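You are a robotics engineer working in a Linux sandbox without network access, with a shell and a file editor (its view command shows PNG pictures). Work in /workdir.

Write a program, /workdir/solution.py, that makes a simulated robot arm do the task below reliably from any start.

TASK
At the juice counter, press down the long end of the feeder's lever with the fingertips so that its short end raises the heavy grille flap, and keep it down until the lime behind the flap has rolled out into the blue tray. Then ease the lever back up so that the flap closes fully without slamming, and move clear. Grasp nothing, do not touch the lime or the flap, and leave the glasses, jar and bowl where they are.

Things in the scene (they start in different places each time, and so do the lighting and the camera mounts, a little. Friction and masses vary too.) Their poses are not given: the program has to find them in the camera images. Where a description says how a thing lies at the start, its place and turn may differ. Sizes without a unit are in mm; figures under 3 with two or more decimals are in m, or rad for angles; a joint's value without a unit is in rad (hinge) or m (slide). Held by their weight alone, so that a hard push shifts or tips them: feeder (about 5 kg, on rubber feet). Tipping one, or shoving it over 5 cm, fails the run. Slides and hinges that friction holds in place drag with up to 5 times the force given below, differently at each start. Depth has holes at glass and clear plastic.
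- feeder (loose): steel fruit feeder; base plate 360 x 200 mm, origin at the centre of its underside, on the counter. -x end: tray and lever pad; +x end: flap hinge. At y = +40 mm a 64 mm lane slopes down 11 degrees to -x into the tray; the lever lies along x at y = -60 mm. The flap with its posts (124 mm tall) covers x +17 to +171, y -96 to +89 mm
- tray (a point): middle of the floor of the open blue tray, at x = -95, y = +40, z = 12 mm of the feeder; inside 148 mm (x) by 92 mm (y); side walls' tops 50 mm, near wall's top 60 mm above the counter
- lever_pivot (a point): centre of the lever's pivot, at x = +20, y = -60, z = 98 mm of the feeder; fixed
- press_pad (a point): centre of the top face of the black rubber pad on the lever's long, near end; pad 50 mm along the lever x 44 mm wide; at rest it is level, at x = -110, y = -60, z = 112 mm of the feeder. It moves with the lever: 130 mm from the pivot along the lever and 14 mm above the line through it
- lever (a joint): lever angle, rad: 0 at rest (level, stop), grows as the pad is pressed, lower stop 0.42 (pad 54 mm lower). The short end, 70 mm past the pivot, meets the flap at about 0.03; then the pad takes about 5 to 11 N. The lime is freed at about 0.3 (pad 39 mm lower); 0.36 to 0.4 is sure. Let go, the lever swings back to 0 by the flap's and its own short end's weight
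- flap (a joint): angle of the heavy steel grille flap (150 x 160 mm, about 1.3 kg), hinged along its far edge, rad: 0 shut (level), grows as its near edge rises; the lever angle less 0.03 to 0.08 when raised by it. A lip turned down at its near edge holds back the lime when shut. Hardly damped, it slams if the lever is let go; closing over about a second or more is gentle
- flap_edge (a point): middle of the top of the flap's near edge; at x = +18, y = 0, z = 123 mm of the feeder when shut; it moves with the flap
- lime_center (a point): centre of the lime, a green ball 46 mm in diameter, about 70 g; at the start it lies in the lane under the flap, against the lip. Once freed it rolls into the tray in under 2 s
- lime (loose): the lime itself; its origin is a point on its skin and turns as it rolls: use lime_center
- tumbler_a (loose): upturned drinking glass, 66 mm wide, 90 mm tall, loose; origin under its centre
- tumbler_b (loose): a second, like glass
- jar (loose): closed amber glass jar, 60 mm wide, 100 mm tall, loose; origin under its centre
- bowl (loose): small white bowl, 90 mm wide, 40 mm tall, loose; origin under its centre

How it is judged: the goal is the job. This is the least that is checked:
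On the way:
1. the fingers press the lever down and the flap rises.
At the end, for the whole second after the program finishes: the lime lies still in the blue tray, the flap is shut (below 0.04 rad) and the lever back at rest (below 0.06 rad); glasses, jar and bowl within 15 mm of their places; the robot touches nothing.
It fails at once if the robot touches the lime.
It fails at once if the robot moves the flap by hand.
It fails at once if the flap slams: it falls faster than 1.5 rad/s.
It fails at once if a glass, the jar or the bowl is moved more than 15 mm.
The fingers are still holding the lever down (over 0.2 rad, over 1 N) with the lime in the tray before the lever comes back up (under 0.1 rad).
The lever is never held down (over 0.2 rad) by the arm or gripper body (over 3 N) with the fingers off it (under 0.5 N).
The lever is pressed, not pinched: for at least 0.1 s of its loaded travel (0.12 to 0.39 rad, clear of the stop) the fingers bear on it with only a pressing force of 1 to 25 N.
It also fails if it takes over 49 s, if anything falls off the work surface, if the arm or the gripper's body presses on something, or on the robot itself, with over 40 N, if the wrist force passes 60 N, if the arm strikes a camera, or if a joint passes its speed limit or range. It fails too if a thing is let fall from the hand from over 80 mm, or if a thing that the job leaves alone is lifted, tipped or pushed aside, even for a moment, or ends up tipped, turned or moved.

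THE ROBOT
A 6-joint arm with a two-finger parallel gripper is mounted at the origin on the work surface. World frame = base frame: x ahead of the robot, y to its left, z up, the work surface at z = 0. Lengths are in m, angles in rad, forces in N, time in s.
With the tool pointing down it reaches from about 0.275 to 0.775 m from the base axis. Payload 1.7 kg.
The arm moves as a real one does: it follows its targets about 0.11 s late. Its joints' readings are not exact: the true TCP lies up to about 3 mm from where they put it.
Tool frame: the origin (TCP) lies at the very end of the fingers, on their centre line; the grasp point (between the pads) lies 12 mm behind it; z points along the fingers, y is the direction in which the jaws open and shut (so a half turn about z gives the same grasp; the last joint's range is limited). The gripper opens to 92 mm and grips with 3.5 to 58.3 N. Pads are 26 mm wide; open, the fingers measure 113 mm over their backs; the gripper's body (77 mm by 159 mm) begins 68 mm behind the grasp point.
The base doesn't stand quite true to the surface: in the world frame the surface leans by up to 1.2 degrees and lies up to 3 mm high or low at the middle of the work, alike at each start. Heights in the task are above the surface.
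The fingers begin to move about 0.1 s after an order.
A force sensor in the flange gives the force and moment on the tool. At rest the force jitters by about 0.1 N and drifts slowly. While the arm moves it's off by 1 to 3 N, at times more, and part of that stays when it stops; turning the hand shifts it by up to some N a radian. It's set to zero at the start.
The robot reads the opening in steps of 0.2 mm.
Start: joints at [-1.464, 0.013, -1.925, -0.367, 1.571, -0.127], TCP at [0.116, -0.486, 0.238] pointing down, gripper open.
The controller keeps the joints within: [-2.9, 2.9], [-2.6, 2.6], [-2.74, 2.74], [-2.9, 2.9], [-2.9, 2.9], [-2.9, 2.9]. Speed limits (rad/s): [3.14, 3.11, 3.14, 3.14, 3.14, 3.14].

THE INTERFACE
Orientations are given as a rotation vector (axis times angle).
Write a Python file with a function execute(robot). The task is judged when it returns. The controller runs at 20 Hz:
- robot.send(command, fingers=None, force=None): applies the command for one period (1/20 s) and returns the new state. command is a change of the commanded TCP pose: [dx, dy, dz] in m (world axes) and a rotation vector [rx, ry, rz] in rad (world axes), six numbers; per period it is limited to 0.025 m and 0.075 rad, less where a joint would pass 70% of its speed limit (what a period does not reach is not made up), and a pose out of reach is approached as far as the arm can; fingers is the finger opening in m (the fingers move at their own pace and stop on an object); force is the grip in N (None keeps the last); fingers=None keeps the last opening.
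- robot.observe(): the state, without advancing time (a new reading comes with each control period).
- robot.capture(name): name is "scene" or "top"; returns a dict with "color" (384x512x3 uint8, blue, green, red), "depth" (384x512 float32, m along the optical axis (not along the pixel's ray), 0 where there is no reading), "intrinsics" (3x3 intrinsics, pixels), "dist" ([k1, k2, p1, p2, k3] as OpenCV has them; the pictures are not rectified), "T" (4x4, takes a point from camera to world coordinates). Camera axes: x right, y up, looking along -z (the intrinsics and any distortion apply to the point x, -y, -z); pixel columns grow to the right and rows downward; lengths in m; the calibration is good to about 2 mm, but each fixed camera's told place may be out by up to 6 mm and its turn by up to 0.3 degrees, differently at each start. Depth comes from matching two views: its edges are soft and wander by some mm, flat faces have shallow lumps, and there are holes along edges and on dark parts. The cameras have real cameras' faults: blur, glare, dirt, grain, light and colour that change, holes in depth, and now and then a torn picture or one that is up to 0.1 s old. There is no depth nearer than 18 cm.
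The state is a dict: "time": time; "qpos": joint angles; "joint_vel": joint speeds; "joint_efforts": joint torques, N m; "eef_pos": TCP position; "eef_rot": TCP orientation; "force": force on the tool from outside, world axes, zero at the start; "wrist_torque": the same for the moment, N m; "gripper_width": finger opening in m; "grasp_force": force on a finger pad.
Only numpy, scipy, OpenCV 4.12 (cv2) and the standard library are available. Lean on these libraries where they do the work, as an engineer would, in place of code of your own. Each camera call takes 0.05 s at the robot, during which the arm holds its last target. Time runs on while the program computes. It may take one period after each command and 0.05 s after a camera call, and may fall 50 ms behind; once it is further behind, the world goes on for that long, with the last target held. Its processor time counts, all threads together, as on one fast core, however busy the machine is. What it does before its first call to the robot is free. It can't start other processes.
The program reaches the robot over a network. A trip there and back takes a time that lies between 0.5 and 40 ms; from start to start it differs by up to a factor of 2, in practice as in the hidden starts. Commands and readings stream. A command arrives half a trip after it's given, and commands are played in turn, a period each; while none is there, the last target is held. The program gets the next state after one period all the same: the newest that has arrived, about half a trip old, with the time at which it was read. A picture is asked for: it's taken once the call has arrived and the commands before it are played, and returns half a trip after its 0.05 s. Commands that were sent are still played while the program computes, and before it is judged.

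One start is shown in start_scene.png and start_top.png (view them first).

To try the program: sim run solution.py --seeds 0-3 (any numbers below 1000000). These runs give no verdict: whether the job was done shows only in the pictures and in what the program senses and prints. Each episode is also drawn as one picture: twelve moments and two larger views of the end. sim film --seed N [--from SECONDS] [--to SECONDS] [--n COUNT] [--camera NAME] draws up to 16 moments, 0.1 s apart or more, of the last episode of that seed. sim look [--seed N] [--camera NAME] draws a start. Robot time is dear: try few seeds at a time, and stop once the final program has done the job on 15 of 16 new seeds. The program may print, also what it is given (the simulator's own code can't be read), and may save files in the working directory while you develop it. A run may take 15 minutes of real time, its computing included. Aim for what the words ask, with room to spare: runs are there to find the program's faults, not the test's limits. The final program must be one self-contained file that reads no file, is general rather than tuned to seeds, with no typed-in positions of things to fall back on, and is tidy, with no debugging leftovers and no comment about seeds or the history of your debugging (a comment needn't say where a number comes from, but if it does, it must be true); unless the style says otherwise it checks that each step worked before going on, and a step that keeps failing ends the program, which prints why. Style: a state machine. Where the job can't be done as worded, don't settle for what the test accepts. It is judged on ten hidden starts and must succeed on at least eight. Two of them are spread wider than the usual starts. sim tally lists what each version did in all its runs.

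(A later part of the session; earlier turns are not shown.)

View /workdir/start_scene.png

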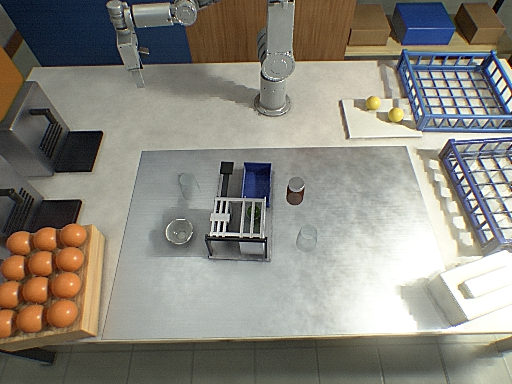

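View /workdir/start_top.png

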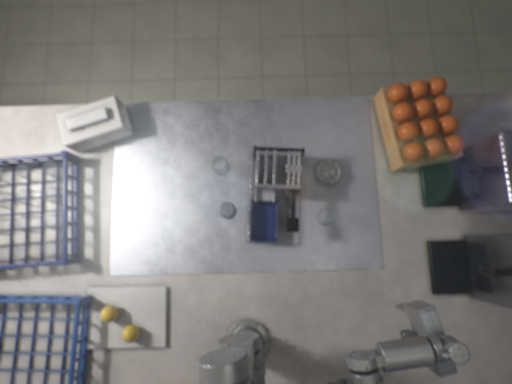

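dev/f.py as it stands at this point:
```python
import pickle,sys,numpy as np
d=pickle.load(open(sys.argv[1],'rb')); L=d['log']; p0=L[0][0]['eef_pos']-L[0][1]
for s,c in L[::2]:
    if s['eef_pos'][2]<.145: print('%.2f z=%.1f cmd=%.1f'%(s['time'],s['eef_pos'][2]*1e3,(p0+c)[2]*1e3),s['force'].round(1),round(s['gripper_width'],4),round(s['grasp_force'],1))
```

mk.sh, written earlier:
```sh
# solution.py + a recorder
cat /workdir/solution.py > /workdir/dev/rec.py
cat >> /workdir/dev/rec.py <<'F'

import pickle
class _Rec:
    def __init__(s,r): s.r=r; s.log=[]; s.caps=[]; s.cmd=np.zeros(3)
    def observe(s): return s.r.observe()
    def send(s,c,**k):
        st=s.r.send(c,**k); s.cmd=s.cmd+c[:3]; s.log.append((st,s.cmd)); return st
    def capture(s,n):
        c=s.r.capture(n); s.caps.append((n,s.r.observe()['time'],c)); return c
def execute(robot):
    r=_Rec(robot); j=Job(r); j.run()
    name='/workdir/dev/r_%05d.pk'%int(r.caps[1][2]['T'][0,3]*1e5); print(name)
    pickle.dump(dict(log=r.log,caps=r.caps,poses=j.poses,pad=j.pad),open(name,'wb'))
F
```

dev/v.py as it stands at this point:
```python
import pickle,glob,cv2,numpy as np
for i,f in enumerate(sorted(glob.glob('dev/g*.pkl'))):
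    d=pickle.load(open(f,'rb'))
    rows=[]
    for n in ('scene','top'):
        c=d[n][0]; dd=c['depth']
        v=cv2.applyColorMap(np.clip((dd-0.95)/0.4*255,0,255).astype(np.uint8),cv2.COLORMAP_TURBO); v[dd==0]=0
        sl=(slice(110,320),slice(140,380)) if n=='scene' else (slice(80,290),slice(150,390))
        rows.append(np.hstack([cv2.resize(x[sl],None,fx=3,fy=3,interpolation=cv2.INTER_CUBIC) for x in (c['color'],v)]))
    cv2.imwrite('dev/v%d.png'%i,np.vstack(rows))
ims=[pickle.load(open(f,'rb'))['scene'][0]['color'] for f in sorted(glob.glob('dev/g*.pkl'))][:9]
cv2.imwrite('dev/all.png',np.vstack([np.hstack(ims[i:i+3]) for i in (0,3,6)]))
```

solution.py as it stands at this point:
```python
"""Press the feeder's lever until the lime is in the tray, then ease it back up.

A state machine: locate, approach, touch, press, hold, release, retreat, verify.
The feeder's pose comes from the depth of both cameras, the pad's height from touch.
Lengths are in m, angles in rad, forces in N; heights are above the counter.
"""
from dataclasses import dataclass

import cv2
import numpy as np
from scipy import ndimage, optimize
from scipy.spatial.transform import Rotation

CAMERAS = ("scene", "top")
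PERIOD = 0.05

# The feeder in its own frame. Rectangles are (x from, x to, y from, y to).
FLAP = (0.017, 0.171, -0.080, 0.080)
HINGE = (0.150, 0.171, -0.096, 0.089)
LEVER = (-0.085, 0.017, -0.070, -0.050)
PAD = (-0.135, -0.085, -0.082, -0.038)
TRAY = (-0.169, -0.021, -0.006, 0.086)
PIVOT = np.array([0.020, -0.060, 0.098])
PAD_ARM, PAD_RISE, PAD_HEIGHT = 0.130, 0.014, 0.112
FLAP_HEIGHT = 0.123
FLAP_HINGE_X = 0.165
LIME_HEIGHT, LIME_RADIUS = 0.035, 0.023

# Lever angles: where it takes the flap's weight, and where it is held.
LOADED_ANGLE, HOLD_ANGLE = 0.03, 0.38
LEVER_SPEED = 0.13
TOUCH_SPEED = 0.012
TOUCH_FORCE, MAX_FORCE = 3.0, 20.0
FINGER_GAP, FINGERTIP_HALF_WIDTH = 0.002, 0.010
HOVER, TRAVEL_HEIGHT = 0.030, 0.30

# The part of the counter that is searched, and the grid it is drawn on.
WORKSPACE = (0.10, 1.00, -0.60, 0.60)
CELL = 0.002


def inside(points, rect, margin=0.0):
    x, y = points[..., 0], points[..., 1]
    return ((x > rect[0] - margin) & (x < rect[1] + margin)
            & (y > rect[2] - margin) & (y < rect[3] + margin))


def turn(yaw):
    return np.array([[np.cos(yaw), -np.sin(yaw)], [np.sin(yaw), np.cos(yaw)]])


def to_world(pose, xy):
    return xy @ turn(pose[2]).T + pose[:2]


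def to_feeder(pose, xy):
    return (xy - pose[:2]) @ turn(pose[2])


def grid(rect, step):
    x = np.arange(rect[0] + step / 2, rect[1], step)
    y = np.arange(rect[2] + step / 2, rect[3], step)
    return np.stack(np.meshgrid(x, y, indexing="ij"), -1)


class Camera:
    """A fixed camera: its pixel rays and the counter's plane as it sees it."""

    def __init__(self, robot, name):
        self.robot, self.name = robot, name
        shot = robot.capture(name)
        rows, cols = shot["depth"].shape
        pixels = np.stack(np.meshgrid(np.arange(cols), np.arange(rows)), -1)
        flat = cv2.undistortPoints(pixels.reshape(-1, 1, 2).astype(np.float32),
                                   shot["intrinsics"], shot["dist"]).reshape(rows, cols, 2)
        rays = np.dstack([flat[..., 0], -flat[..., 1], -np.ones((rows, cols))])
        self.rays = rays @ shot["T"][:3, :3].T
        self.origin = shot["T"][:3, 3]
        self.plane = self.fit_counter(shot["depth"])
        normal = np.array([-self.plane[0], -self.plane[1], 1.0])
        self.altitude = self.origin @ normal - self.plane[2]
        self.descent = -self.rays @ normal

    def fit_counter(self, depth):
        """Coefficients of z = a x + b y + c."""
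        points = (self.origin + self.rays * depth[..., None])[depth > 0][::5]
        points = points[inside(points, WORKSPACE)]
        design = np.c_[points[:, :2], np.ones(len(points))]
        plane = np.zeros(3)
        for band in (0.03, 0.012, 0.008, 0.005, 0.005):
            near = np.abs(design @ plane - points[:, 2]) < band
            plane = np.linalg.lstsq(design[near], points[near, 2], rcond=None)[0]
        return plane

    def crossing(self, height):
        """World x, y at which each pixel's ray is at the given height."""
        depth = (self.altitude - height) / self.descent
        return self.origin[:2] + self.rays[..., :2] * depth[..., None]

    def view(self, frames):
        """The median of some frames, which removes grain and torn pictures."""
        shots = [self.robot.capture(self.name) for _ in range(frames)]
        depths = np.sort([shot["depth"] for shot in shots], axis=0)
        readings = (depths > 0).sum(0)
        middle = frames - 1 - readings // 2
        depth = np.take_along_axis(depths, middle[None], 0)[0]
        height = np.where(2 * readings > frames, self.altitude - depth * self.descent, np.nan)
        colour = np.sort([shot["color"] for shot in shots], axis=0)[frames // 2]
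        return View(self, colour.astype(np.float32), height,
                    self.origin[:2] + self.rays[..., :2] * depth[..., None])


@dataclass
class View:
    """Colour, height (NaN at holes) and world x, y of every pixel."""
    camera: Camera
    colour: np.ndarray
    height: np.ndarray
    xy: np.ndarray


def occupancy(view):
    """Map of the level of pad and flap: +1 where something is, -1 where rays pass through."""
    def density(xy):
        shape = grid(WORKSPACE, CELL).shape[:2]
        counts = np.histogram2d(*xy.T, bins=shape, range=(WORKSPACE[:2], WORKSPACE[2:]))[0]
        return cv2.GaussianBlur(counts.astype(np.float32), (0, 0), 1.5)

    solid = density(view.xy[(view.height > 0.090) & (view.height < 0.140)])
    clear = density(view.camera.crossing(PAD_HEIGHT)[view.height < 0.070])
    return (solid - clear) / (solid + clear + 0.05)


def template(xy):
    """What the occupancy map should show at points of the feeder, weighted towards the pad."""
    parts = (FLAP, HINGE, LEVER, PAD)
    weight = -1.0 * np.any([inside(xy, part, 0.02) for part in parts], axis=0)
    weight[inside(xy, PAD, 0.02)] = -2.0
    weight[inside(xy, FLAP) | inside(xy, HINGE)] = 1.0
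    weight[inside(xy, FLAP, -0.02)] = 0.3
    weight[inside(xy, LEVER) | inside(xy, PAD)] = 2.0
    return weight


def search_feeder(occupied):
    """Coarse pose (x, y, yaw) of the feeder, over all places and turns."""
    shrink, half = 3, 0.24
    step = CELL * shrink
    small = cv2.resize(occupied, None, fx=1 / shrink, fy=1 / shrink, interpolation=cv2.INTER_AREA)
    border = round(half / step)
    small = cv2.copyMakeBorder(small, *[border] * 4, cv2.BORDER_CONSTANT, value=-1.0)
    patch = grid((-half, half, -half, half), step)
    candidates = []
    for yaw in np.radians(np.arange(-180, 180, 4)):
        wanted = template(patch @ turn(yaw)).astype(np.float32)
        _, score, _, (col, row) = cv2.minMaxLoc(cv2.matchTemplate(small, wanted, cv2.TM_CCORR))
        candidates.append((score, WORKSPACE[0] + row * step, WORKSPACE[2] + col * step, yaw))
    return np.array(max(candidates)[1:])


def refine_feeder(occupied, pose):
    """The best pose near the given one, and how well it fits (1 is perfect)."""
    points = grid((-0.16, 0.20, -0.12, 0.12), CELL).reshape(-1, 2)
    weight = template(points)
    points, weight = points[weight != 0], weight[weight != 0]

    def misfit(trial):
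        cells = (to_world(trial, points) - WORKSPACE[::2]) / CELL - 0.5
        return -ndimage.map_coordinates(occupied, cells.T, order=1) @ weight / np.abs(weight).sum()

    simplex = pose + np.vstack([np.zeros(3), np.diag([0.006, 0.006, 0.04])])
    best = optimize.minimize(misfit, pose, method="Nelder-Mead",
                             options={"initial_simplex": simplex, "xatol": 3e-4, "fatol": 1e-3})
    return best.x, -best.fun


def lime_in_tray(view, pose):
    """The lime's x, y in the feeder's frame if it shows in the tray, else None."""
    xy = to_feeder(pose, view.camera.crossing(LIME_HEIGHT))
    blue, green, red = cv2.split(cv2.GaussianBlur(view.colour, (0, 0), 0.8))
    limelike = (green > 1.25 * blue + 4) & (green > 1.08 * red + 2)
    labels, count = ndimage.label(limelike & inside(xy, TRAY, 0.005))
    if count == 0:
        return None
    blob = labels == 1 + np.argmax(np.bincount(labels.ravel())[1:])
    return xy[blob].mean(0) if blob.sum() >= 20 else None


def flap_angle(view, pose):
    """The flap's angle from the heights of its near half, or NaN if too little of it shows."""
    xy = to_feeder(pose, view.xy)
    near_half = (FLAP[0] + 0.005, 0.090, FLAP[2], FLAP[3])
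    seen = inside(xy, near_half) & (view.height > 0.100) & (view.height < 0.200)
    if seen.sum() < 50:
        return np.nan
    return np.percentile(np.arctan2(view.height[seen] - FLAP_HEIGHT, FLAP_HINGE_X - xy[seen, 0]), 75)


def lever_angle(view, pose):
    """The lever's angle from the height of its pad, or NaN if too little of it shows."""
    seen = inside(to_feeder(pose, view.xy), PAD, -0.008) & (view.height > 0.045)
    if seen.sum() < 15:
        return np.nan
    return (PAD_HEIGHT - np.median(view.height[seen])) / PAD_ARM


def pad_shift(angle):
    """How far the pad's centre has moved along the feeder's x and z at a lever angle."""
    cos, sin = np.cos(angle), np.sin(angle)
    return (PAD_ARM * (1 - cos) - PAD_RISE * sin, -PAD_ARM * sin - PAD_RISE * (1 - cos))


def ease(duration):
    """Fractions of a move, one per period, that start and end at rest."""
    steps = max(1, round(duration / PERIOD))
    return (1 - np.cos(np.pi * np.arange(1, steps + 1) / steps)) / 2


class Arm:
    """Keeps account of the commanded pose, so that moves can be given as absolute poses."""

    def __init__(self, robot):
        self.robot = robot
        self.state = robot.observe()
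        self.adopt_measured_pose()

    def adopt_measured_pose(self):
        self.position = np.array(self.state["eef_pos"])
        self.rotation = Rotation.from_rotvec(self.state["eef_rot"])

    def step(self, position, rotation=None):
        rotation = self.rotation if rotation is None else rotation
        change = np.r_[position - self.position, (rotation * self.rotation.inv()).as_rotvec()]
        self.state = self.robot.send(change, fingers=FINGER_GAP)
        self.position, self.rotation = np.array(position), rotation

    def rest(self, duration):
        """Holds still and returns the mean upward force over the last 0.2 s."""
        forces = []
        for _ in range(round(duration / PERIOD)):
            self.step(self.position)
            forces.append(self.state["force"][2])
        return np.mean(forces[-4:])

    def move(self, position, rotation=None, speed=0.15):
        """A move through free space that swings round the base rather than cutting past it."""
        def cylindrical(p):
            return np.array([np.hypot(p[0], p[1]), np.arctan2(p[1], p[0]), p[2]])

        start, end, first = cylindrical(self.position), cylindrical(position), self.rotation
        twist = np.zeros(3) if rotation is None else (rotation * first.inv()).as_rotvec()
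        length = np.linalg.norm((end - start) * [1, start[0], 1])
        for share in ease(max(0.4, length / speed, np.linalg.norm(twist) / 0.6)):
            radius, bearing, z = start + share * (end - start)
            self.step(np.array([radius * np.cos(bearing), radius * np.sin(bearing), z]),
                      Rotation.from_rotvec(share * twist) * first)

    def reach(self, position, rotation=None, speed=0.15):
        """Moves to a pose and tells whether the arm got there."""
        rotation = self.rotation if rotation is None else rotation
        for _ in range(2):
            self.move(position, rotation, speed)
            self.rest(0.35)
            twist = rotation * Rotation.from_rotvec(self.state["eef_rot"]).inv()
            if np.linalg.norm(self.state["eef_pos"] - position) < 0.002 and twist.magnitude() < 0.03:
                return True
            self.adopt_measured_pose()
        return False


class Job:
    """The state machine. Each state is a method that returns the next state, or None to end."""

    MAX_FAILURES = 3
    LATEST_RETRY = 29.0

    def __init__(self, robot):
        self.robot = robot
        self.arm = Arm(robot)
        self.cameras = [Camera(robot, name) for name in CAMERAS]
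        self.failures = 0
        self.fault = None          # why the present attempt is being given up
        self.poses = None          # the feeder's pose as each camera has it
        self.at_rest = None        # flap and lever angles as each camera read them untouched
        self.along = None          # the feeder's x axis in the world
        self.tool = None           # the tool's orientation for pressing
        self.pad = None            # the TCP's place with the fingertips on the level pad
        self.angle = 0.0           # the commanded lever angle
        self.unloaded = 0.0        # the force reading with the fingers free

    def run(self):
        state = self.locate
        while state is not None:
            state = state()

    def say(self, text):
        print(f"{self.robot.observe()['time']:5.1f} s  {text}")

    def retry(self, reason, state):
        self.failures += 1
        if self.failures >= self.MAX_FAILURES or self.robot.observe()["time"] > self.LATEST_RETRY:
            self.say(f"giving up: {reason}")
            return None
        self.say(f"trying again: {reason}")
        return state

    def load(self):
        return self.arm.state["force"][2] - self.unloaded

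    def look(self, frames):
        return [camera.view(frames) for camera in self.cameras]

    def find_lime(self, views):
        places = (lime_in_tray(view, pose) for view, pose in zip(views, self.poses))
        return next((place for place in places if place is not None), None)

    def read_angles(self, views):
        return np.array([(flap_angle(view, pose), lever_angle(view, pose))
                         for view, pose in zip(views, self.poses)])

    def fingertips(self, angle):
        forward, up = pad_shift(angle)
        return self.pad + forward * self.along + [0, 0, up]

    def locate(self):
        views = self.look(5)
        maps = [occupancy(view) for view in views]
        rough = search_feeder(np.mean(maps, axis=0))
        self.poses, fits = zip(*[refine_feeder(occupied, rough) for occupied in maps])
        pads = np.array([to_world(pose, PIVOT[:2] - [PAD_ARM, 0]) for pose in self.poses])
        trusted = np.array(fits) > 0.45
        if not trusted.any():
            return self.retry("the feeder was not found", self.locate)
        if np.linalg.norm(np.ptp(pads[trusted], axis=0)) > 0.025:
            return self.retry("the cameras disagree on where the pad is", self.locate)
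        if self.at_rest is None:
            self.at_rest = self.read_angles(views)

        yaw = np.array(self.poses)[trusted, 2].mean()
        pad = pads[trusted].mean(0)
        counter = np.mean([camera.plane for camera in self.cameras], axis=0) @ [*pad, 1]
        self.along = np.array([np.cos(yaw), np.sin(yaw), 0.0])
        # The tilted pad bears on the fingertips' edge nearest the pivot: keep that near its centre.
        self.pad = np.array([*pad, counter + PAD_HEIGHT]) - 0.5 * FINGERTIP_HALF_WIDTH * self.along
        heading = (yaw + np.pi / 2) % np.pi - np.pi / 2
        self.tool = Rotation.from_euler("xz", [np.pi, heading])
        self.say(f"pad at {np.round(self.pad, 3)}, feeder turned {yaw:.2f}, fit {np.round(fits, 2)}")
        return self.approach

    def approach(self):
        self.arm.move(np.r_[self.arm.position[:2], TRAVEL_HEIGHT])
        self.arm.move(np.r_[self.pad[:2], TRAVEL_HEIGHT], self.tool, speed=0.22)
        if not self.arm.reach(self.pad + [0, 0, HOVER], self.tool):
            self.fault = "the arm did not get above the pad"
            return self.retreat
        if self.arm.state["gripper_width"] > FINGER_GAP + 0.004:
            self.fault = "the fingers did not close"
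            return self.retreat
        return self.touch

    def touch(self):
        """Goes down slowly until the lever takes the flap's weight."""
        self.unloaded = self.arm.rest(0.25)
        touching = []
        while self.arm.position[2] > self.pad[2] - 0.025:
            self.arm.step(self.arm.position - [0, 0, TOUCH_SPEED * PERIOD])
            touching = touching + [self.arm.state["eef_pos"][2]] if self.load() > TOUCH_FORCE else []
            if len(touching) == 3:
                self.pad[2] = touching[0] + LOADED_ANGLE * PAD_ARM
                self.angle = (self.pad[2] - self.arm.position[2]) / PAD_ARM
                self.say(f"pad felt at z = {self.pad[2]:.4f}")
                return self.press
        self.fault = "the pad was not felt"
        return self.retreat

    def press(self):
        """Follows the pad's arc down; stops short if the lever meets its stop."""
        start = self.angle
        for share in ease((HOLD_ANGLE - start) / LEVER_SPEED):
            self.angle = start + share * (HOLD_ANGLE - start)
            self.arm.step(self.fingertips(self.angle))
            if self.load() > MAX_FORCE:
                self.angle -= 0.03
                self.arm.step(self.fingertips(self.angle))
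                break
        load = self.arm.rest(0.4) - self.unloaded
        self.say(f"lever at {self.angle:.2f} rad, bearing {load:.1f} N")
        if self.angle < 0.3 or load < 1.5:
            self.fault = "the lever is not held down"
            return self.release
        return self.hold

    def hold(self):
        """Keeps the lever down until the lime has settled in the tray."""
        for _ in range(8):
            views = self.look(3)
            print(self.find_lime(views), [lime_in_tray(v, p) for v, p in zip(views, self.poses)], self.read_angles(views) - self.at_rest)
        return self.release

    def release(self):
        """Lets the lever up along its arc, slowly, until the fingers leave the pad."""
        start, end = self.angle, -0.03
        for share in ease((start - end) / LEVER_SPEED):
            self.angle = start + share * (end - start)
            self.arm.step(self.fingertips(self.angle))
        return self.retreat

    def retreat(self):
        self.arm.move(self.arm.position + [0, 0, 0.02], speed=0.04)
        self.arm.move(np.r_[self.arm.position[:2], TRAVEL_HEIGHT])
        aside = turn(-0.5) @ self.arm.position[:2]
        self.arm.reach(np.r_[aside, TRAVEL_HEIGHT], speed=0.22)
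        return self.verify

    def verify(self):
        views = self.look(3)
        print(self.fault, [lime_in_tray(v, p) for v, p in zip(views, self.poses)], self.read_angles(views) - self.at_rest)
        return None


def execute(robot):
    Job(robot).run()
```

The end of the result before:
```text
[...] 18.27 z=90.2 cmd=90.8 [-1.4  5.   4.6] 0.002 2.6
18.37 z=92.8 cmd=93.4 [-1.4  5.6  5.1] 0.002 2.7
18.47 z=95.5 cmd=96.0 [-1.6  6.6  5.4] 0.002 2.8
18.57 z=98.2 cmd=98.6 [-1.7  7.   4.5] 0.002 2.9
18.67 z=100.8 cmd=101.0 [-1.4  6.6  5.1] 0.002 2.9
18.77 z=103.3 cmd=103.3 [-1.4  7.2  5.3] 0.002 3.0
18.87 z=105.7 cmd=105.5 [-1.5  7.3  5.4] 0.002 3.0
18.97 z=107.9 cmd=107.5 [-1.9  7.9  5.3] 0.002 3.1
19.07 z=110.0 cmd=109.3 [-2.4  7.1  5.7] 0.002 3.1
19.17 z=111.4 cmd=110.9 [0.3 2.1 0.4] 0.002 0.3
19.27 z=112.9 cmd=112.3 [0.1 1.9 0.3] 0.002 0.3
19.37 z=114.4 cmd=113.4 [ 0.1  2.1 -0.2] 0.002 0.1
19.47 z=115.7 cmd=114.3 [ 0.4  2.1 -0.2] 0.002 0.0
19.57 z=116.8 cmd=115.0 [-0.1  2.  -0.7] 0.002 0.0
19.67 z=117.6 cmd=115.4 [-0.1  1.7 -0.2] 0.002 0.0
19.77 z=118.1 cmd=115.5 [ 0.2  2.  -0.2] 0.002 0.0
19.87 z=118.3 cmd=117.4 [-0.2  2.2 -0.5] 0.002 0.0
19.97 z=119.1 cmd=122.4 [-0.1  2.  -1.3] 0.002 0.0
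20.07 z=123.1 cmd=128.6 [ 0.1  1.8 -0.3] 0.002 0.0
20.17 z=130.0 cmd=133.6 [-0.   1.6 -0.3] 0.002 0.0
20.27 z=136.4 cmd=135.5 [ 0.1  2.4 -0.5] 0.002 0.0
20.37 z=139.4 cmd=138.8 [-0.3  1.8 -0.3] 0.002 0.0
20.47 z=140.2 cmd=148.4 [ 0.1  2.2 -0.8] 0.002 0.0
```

```bash
cd /workdir; python3 - <<'E'
s=open('solution.py').read()
def rep(a,b):
    global s
    assert s.count(a)==1,a
    s=s.replace(a,b)
def between(a,b,new):
    global s
    i=s.index(a); j=s.index(b,i); s=s[:i]+new+s[j:]
between("LIME_HEIGHT, LIME_RADIUS","# The part of the counter",'''LIME_HEIGHT = 0.035

# Lever angles: where it takes the flap's weight, where it is held, and the most it is pressed.
LOADED_ANGLE, HOLD_ANGLE, DEEPEST_ANGLE = 0.03, 0.38, 0.405
LEVER_SPEED = 0.15         # mean, rad/s
TOUCH_SPEED = 0.012        # m/s
TOUCH_FORCE = 3.5          # more than the bare lever takes, less than lever and flap
MAX_FORCE = 18.0
GIVE_RATE = 0.0002         # the fingertips yield to drag along the pad at this many m/s per N
MAX_GIVE = 0.004
FINGER_GAP, FINGERTIP_HALF_WIDTH = 0.002, 0.012
HOVER, TRAVEL_HEIGHT = 0.025, 0.30
LIME_WAIT = 2.2            # s

''')
rep("    labels, count = ndimage.label(limelike & inside(xy, TRAY, 0.005))","    hidden = view.height > 0.085\n    labels, count = ndimage.label(limelike & ~hidden & inside(xy, TRAY, 0.005))")
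rep('''mean upward force''','mean force')
rep('''forces.append(self.state["force"][2])
        return np.mean(forces[-4:])''','''forces.append(self.state["force"])
        return np.mean(forces[-4:], axis=0)''')
between("            twist = rotation * Rotation.from_rotvec(self.state","class Job",'''            self.adopt_measured_pose()
            if (np.linalg.norm(self.position - position) < 0.002
                    and (rotation * self.rotation.inv()).magnitude() < 0.03):
                return True
        return False


''')
rep("for _ in range(2):","for _ in range(3):")
rep("LATEST_RETRY = 29.0","LATEST_RETRY = 25.0        # s; another attempt after this might not end in time")
rep("        self.unloaded = 0.0        # the force reading with the fingers free\n","        self.give = None           # how far the fingertips have yielded to drag\n        self.unloaded = None       # the force reading with the fingers free\n")
between("    def say(","    def look(",'''    def now(self):
        return self.robot.observe()["time"]

    def say(self, text):
        print(f"{self.now():5.1f} s  {text}")

    def retry(self, reason):
        self.failures += 1
        if self.failures >= self.MAX_FAILURES or self.now() > self.LATEST_RETRY:
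            self.say(f"giving up: {reason}")
            return None
        self.say(f"trying again: {reason}")
        return self.locate

    def load(self):
        return self.arm.state["force"] - self.unloaded

''')
between("    def fingertips(","    def locate(",'''    def follow_lever(self, angle):
        """One period's step along the pad's arc, yielding sideways so as not to drag the pad."""
        normal = -np.sin(angle) * self.along + [0, 0, np.cos(angle)]
        drag = self.load() - (self.load() @ normal) * normal
        self.give = np.clip(self.give + GIVE_RATE * PERIOD * drag, -MAX_GIVE, MAX_GIVE)
        forward, up = pad_shift(angle)
        self.arm.step(self.pad + self.give + forward * self.along + [0, 0, up])
        self.angle = angle

    def swing_lever(self, target):
        """Eases the lever to an angle; on the way down it backs off if it meets resistance."""
        start = self.angle
        for share in ease(abs(target - start) / LEVER_SPEED + 0.2):
            self.follow_lever(start + share * (target - start))
            if target > start and self.load()[2] > MAX_FORCE:
                self.swing_lever(self.angle - 0.03)
                return

    def await_lime(self):
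        """Watches the tray, and tells whether the lime came to rest in it."""
        deadline, before = self.now() + LIME_WAIT, None
        while self.now() < deadline:
            lime = self.find_lime(self.look(3))
            if lime is not None and before is not None and np.linalg.norm(lime - before) < 0.005:
                return True
            before = lime
        return False

''')
rep('''    def locate(self):
''','''    def locate(self):
        """Finds the feeder in both cameras and works out where to press."""
        self.fault = None
''')
rep('found", self.locate)','found")');rep('pad is", self.locate)','pad is")')
rep("keep that near its centre.","put that on its centre.")
rep("0.5 * FINGERTIP_HALF_WIDTH","FINGERTIP_HALF_WIDTH")
rep('''    def approach(self):
''','''    def approach(self):
        """Brings the closed fingers over everything on the counter to just above the pad."""
''')
between("    def touch(","def execute",'''    def touch(self):
        """Goes down slowly until the lever takes the flap's weight."""
        self.unloaded = self.arm.rest(0.25)
        loaded_heights = []
        while self.arm.position[2] > self.pad[2] - 0.025:
            self.arm.step(self.arm.position - [0, 0, TOUCH_SPEED * PERIOD])
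            if self.load()[2] > TOUCH_FORCE:
                loaded_heights.append(self.arm.state["eef_pos"][2])
            else:
                loaded_heights.clear()
            if len(loaded_heights) == 3:
                self.pad[2] = loaded_heights[0] + LOADED_ANGLE * PAD_ARM
                self.angle = (self.pad[2] - self.arm.position[2]) / PAD_ARM
                self.give = np.zeros(3)
                self.say(f"pad felt at z = {self.pad[2]:.3f}")
                return self.press
        self.fault = "the pad was not felt"
        return self.release_blind

    def press(self):
        """Presses the lever down and checks that it bears on the fingers."""
        self.swing_lever(HOLD_ANGLE)
        load = (self.arm.rest(0.3) - self.unloaded)[2]
        self.say(f"lever at {self.angle:.2f} rad, bearing {load:.1f} N")
        if self.angle < 0.3 or load < 1.5:
            self.fault = "the lever could not be held down"
            return self.release
        return self.hold

    def hold(self):
        """Keeps the lever down until the lime has settled in the tray."""
        arrived = self.await_lime()
        if not arrived:
            self.swing_lever(DEEPEST_ANGLE)
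            arrived = self.await_lime()
        # The hand may hide the lime, so a miss is left for the last look to decide.
        self.say("lime is in the tray" if arrived else "lime not seen at rest in the tray")
        return self.release

    def release(self):
        """Lets the lever up along its arc, slowly, until the fingers have left the pad."""
        self.swing_lever(-0.03)
        return self.retreat

    def retreat(self):
        """Goes up, gently at first, and aside out of the cameras' way."""
        self.arm.move(self.arm.position + [0, 0, 0.015], speed=0.03)
        self.arm.move(np.r_[self.arm.position[:2], TRAVEL_HEIGHT])
        self.arm.move(np.r_[turn(-0.5) @ self.arm.position[:2], TRAVEL_HEIGHT], speed=0.22)
        self.arm.rest(0.3)
        return self.verify

    def verify(self):
        """Checks in the pictures that the lime is in the tray and flap and lever are back."""
        views = self.look(5)
        if self.find_lime(views) is None:
            return self.retry(self.fault or "the lime is not in the tray")
        angles = np.ma.masked_invalid(self.read_angles(views) - self.at_rest)
        flap, lever = angles.mean(0).filled(np.nan)
        report = f"flap at {flap:.3f} rad, lever at {lever:.3f} rad"
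        if not (flap < 0.04 and lever < 0.06):
            return self.retry(f"the feeder is not seen to be shut: {report}")
        self.say(f"done: lime in the tray, {report}")
        return None


''')
rep('''        self.fault = "the pad was not felt"
        return self.release_blind''','''        self.fault = "the pad was not felt"
        self.arm.move(self.pad, speed=LEVER_SPEED * PAD_ARM)
        return self.retreat''')
open('solution.py','w').write(s)
E
rm dev/*.pk; sh dev/mk.sh; sim run dev/rec.py --seeds 4-7; python3 dev/f.py $(ls dev/*.pk|head -1) | awk 'NR>14 && NR%2'
```

```text
seed 4: ran (21.01 s, 0.24 s of it while the program computed)
  peaks (forces smoothed over 0.04 s; joint_speed as a share of its limit): {'wrist_N': 12.27, 'joint_speed': 0.26}
  printed:
      1.0 s  pad at [0.487 0.11  0.113], feeder turned -0.43, fit [0.65 0.65]
      9.3 s  pad felt at z = 0.112
     12.1 s  lever at 0.38 rad, bearing 7.6 N
     12.9 s  lime is in the tray
     19.6 s  done: lime in the tray, flap at -0.004 rad, lever at -0.002 rad
    /workdir/dev/r_37961.pk
seed 5: ran (20.92 s, 0.51 s of it while the program computed)
  peaks (forces smoothed over 0.04 s; joint_speed as a share of its limit): {'wrist_N': 13.39, 'joint_speed': 0.29}
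  printed:
      1.1 s  pad at [0.417 0.16  0.108], feeder turned -0.22, fit [0.63 0.65]
      9.3 s  pad felt at z = 0.113
     12.1 s  lever at 0.38 rad, bearing 8.4 N
     13.0 s  lime is in the tray
     19.6 s  done: lime in the tray, flap at -0.001 rad, lever at -0.004 rad
    /workdir/dev/r_36685.pk
seed 6: ran (20.02 s, 0.33 s of it while the program computed)
  peaks (forces smoothed over 0.04 s; joint_speed as a share of its limit): {'wrist_N': 13.66, 'joint_speed': 0.28}
  printed:
      1.0 s  pad at [ 0.45  -0.074  0.114], feeder turned -0.13, fit [0.64 0.64]
      8.4 s  pad felt at z = 0.114
     11.2 s  lever at 0.38 rad, bearing 7.8 N
     12.0 s  lime is in the tray
     18.7 s  done: lime in the tray, flap at -0.000 rad, lever at 0.001 rad
    /workdir/dev/r_35825.pk
seed 7: ran (20.67 s, 0.19 s of it while the program computed)
  peaks (forces smoothed over 0.04 s; joint_speed as a share of its limit): {'wrist_N': 10.84, 'joint_speed': 0.29}
  printed:
      1.0 s  pad at [0.429 0.128 0.108], feeder turned -0.28, fit [0.64 0.65]
      9.1 s  pad felt at z = 0.112
     11.8 s  lever at 0.38 rad, bearing 6.6 N
     12.7 s  lime is in the tray
     19.4 s  done: lime in the tray, flap at 0.001 rad, lever at -0.001 rad
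    /workdir/dev/r_34759.pk
seed 4 drawn, picture: /workdir/pics/film_18_4.png
seed 5 drawn, picture: /workdir/pics/film_18_5.png
seed 6 drawn, picture: /workdir/pics/film_18_6.png
seed 7 drawn, picture: /workdir/pics/film_18_7.png
4 run
7.57 z=125.8 cmd=121.3 [-2.8  1.5  0.7] 0.002 0.0
7.77 z=123.3 cmd=118.9 [-2.6  1.8  0.5] 0.002 0.0
7.97 z=120.8 cmd=116.5 [-2.8  1.8  0.9] 0.002 0.0
8.17 z=118.4 cmd=114.1 [-3.1  1.7 -0.2] 0.002 0.0
8.37 z=116.0 cmd=111.7 [-2.4  1.4 -0.2] 0.002 0.0
8.57 z=113.6 cmd=109.3 [-2.8  1.5  0.7] 0.002 0.0
8.77 z=111.3 cmd=106.9 [-4.5  1.2  1.9] 0.002 0.8
8.97 z=108.9 cmd=104.5 [-5.7  2.1  3.8] 0.002 1.9
9.17 z=106.6 cmd=102.6 [-10.2   2.3   7.4] 0.002 4.0
9.37 z=105.4 cmd=101.5 [-9.3  2.1  7.7] 0.002 3.9
9.57 z=104.2 cmd=99.0 [-8.8  1.6  7.7] 0.002 3.9
9.77 z=101.3 cmd=95.2 [-8.   1.2  7.9] 0.002 3.8
9.97 z=97.3 cmd=90.5 [-6.9  0.8  8. ] 0.002 3.8
10.17 z=92.4 cmd=85.1 [-6.5 -0.3  7.3] 0.002 3.7
10.37 z=86.9 cmd=79.4 [-6.3 -1.1  7.3] 0.002 3.6
10.57 z=81.2 cmd=73.9 [-5.3 -2.2  7.5] 0.002 3.4
10.77 z=75.8 cmd=68.9 [-4.9 -3.8  7.2] 0.002 3.3
10.97 z=71.1 cmd=64.7 [-3.7 -3.9  6.6] 0.002 3.1
11.17 z=67.3 cmd=61.7 [-2.9 -2.6  7.2] 0.002 3.0
11.37 z=64.7 cmd=60.0 [-0.8 -1.3  7. ] 0.002 2.8
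11.57 z=63.3 cmd=59.6 [-0.4 -0.7  6.9] 0.002 2.8
11.77 z=63.2 cmd=59.6 [-0.3 -0.9  6.9] 0.002 2.8
12.86 z=63.2 cmd=60.0 [-0.1 -0.7  7.1] 0.002 2.8
13.06 z=63.2 cmd=61.6 [-0.4 -0.5  7.2] 0.002 2.8
13.26 z=63.5 cmd=64.2 [-0.5  1.4  3.6] 0.002 1.4
13.46 z=67.2 cmd=67.7 [-3.8  4.5  2.6] 0.002 1.7
13.66 z=71.7 cmd=72.1 [-6.4  4.9  2.2] 0.002 1.9
13.86 z=76.7 cmd=77.1 [-6.2  5.7  2.4] 0.002 2.1
14.06 z=82.0 cmd=82.6 [-3.2  6.1  3.2] 0.002 2.1
14.26 z=87.5 cmd=88.3 [-4.  6.  4.] 0.002 2.2
14.46 z=93.2 cmd=93.9 [-4.1  6.6  3.6] 0.002 2.4
14.66 z=98.7 cmd=99.1 [-4.7  7.2  3.8] 0.002 2.5
14.86 z=103.8 cmd=103.7 [-3.9  6.4  5. ] 0.002 2.5
15.06 z=108.2 cmd=107.6 [-4.3  6.3  4.7] 0.002 2.6
15.26 z=110.9 cmd=110.5 [-2.5  1.   0.2] 0.002 0.3
15.46 z=113.7 cmd=112.2 [-2.6  2.  -0.4] 0.002 0.0
15.66 z=115.3 cmd=112.8 [-3.1  1.3 -0.2] 0.002 0.0
15.86 z=116.2 cmd=118.0 [-2.8  2.  -0.4] 0.002 0.0
16.06 z=124.4 cmd=126.4 [-3.3  1.  -0.1] 0.002 0.0
16.26 z=131.5 cmd=131.3 [-2.5  2.  -0.3] 0.002 0.0
16.46 z=139.3 cmd=157.0 [-3.   1.5 -0.8] 0.002 0.0
```

```bash
cd /workdir; cat > dev/l.py <<'E'
import sys; sys.path.insert(0,'.')
import pickle,glob
from solution import *
class R:
    def __init__(s,c): s.c=c; s.i=0
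    def capture(s,n): s.i+=1; return s.c[s.i%len(s.c)]
def cnt(v,p):
    xy=to_feeder(p,v.camera.crossing(LIME_HEIGHT)); b,g,r=cv2.split(cv2.GaussianBlur(v.colour,(0,0),.8))
    return int(((g>1.25*b+4)&(g>1.08*r+2)&~(v.height>.085)&inside(xy,TRAY,.005)).sum())
rows=[]
for f in sorted(glob.glob('dev/r_*.pk')):
    d=pickle.load(open(f,'rb')); C=d['caps']; row=[]
    for k,n in enumerate(CAMERAS):
        cs=[c for m,t,c in C if m==n]; cam=Camera(R(cs[:1]),n); out=[]
        for sel in (cs[:1],cs[4:7],cs[-1:]):
            cam.robot=R(sel); v=cam.view(3); out.append((cnt(v,d['poses'][k]),round(flap_angle(v,d['poses'][k]),2)))
        print(f,n,out)
        u=np.unravel_index(np.argmin(np.linalg.norm(cam.crossing(.06)-d['pad'][:2],axis=-1)),(384,512))
        row.append(cv2.resize(cs[5]['color'][u[0]-50:u[0]+50,u[1]-50:u[1]+50],None,fx=4,fy=4,interpolation=cv2.INTER_CUBIC))
    rows.append(np.vstack(row))
cv2.imwrite('dev/hold.png',np.hstack(rows))
for f in sorted(glob.glob('dev/g*.pkl')):
    d=pickle.load(open(f,'rb')); o=[]
    for n in CAMERAS:
        v=Camera(R(d[n]),n).view(3); oc=occupancy(v); p,s=refine_feeder(oc,search_feeder(oc)); o.append((cnt(v,p),round(s,2)))
        m=oc.copy(); m[inside(to_feeder(p,grid(WORKSPACE,CELL)),(-.2,.2,-.12,.12))]=-1
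        o.append(round(refine_feeder(m,search_feeder(m))[1],2))
    print('empty',o)
E
python3 dev/l.py | sed 's/np.float64//g'
```

View /workdir/dev/hold.png

```text
dev/r_34759.pk scene [(0, (-0.01)), (81, (0.24)), (84, (-0.02))]
dev/r_34759.pk top [(0, (-0.03)), (34, (0.25)), (94, (-0.03))]
dev/r_35825.pk scene [(0, (-0.02)), (76, (0.24)), (77, (-0.02))]
dev/r_35825.pk top [(0, (-0.02)), (90, (0.25)), (89, (-0.02))]
dev/r_36685.pk scene [(0, (-0.02)), (108, (0.24)), (100, (-0.02))]
dev/r_36685.pk top [(0, (-0.03)), (10, (0.25)), (49, (-0.03))]
dev/r_37961.pk scene [(0, (-0.03)), (109, (0.23)), (109, (-0.02))]
dev/r_37961.pk top [(0, (-0.02)), (0, (0.24)), (21, (-0.03))]
empty [(0, (0.67)), (0.23), (0, (0.62)), (0.22)]
empty [(0, (0.61)), (0.23), (0, (0.64)), (0.32)]
empty [(0, (0.63)), (0.23), (0, (0.65)), (0.31)]
empty [(0, (0.66)), (0.23), (0, (0.65)), (0.22)]
empty [(0, (0.63)), (0.24), (0, (0.61)), (0.32)]
empty [(0, (0.65)), (0.23), (0, (0.65)), (0.21)]
empty [(0, (0.67)), (0.23), (0, (0.63)), (0.32)]
empty [(0, (0.65)), (0.31), (0, (0.63)), (0.22)]
empty [(0, (0.65)), (0.28), (0, (0.65)), (0.21)]
empty [(0, (0.66)), (0.22), (0, (0.64)), (0.22)]
```

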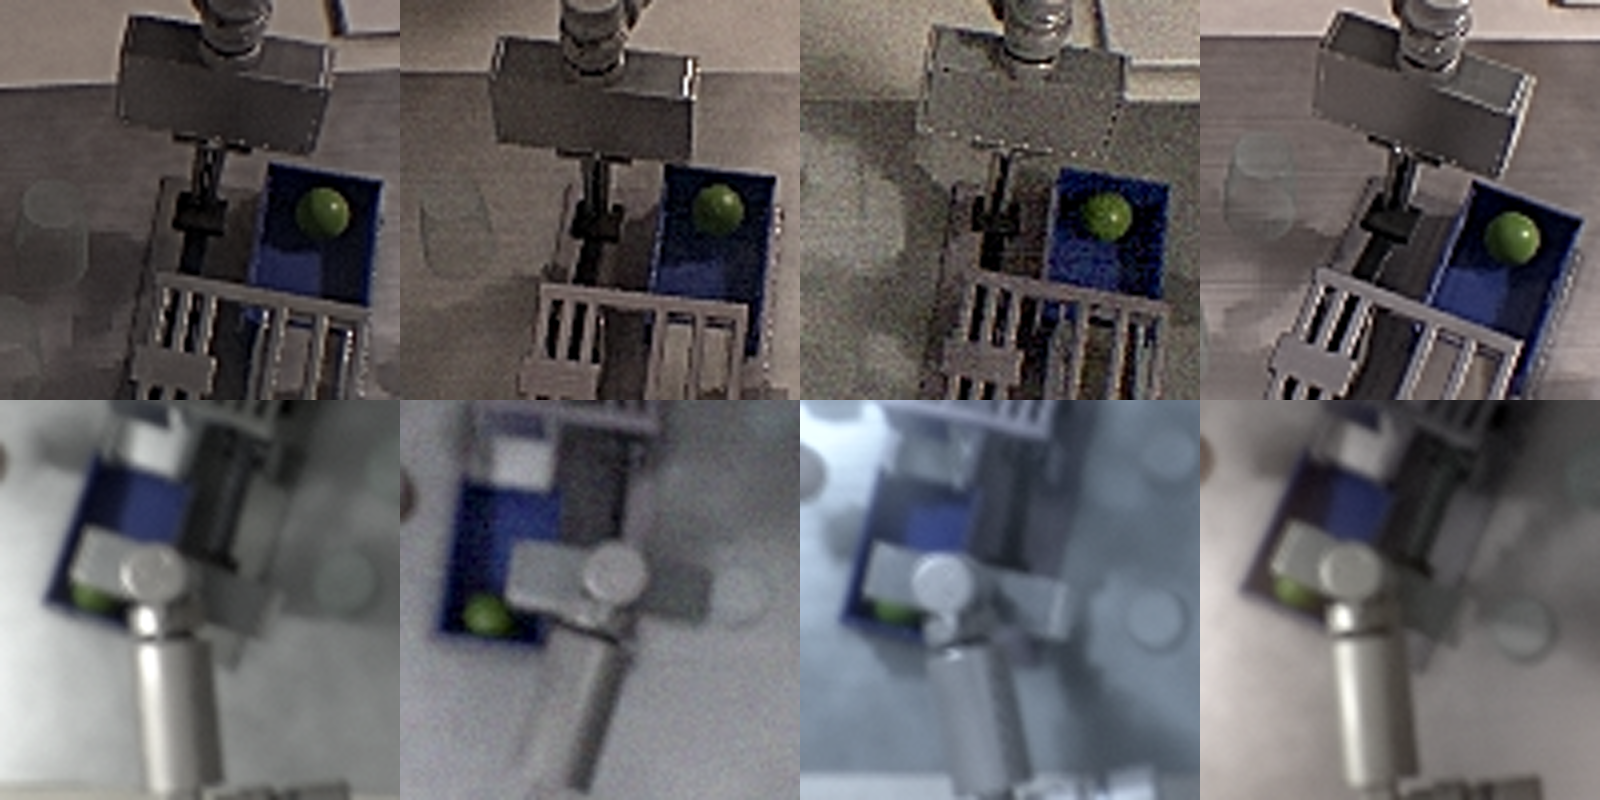

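```bash
cd /workdir; rm dev/*.pk; sh dev/mk.sh; cp dev/rec.py dev/fault.py; cat >> dev/fault.py <<'E'
DEEPEST_ANGLE=0.45
_f=Job.find_lime
Job.find_lime=lambda s,v: _f(s,v) if s.failures else None
_s=Job.swing_lever
def sw(s,t):
    print('swing',round(s.angle,3),'->',round(t,3),s.load().round(1)); _s(s,t)
Job.swing_lever=sw
E
sim run dev/fault.py --seeds 8;  python3 dev/f.py $(ls dev/*.pk|head -1) | awk '$1>11 && $1<17'
```

```text
seed 8: ran (42.76 s, 0.57 s of it while the program computed)
  peaks (forces smoothed over 0.04 s; joint_speed as a share of its limit): {'wrist_N': 48.48, 'joint_speed': 0.28}
  printed:
      1.1 s  pad at [0.453 0.035 0.111], feeder turned 0.28, fit [0.67 0.64]
      8.9 s  pad felt at z = 0.113
    swing 0.046 -> 0.38 [-7.2 -1.1  8.1]
     11.6 s  lever at 0.38 rad, bearing 6.3 N
    swing 0.38 -> 0.45 [1.2 0.4 6.2]
    swing 0.449 -> 0.419 [-19.2  -1.1  29.9]
     17.8 s  lime not seen at rest in the tray
    swing 0.419 -> -0.03 [-10.3  -1.4  15.3]
     24.7 s  trying again: the lime is not in the tray
     25.6 s  pad at [0.453 0.036 0.111], feeder turned 0.28, fit [0.65 0.63]
     31.2 s  pad felt at z = 0.113
    swing 0.053 -> 0.38 [-7.3 -0.6  8. ]
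     33.9 s  lever at 0.38 rad, bearing 6.5 N
     34.8 s  lime is in the tray
    swing 0.38 -> -0.03 [ 1.4 -0.7  6.4]
     41.4 s  done: lime in the tray, flap at -0.006 rad, lever at 0.000 rad
    /workdir/dev/r_36302.pk
seed 8 drawn, picture: /workdir/pics/film_19_8.png
1 run
11.07 z=66.3 cmd=61.4 [11.5  3.1  6.6] 0.002 2.8
11.17 z=65.1 cmd=60.7 [11.5  3.2  6.9] 0.002 2.8
11.27 z=64.3 cmd=60.4 [11.4  3.6  6.7] 0.002 2.8
11.37 z=63.8 cmd=60.4 [11.2  2.8  6.5] 0.002 2.8
11.47 z=63.6 cmd=60.4 [10.7  2.9  6.7] 0.002 2.8
11.57 z=63.6 cmd=60.4 [10.8  2.8  6.9] 0.002 2.8
14.26 z=63.6 cmd=60.3 [10.9  2.7  6.7] 0.002 2.8
14.36 z=63.6 cmd=59.3 [10.4  3.1  6.9] 0.002 2.8
14.46 z=62.9 cmd=57.6 [10.3  2.9  6.5] 0.002 2.8
14.56 z=61.4 cmd=55.6 [9.8 2.5 6.5] 0.002 2.8
14.66 z=59.3 cmd=53.6 [10.   2.1  6.4] 0.002 2.7
14.76 z=57.4 cmd=52.3 [ 1.9  1.2 17.9] 0.002 9.9
14.86 z=56.6 cmd=52.0 [-16.4   0.2  37.6] 0.002 22.3
14.96 z=56.4 cmd=53.0 [-18.7  -0.4  39.5] 0.002 23.7
15.06 z=56.4 cmd=54.3 [-18.6   0.1  39.3] 0.002 23.4
15.16 z=56.8 cmd=55.3 [-7.2  0.6 23.8] 0.002 14.2
```

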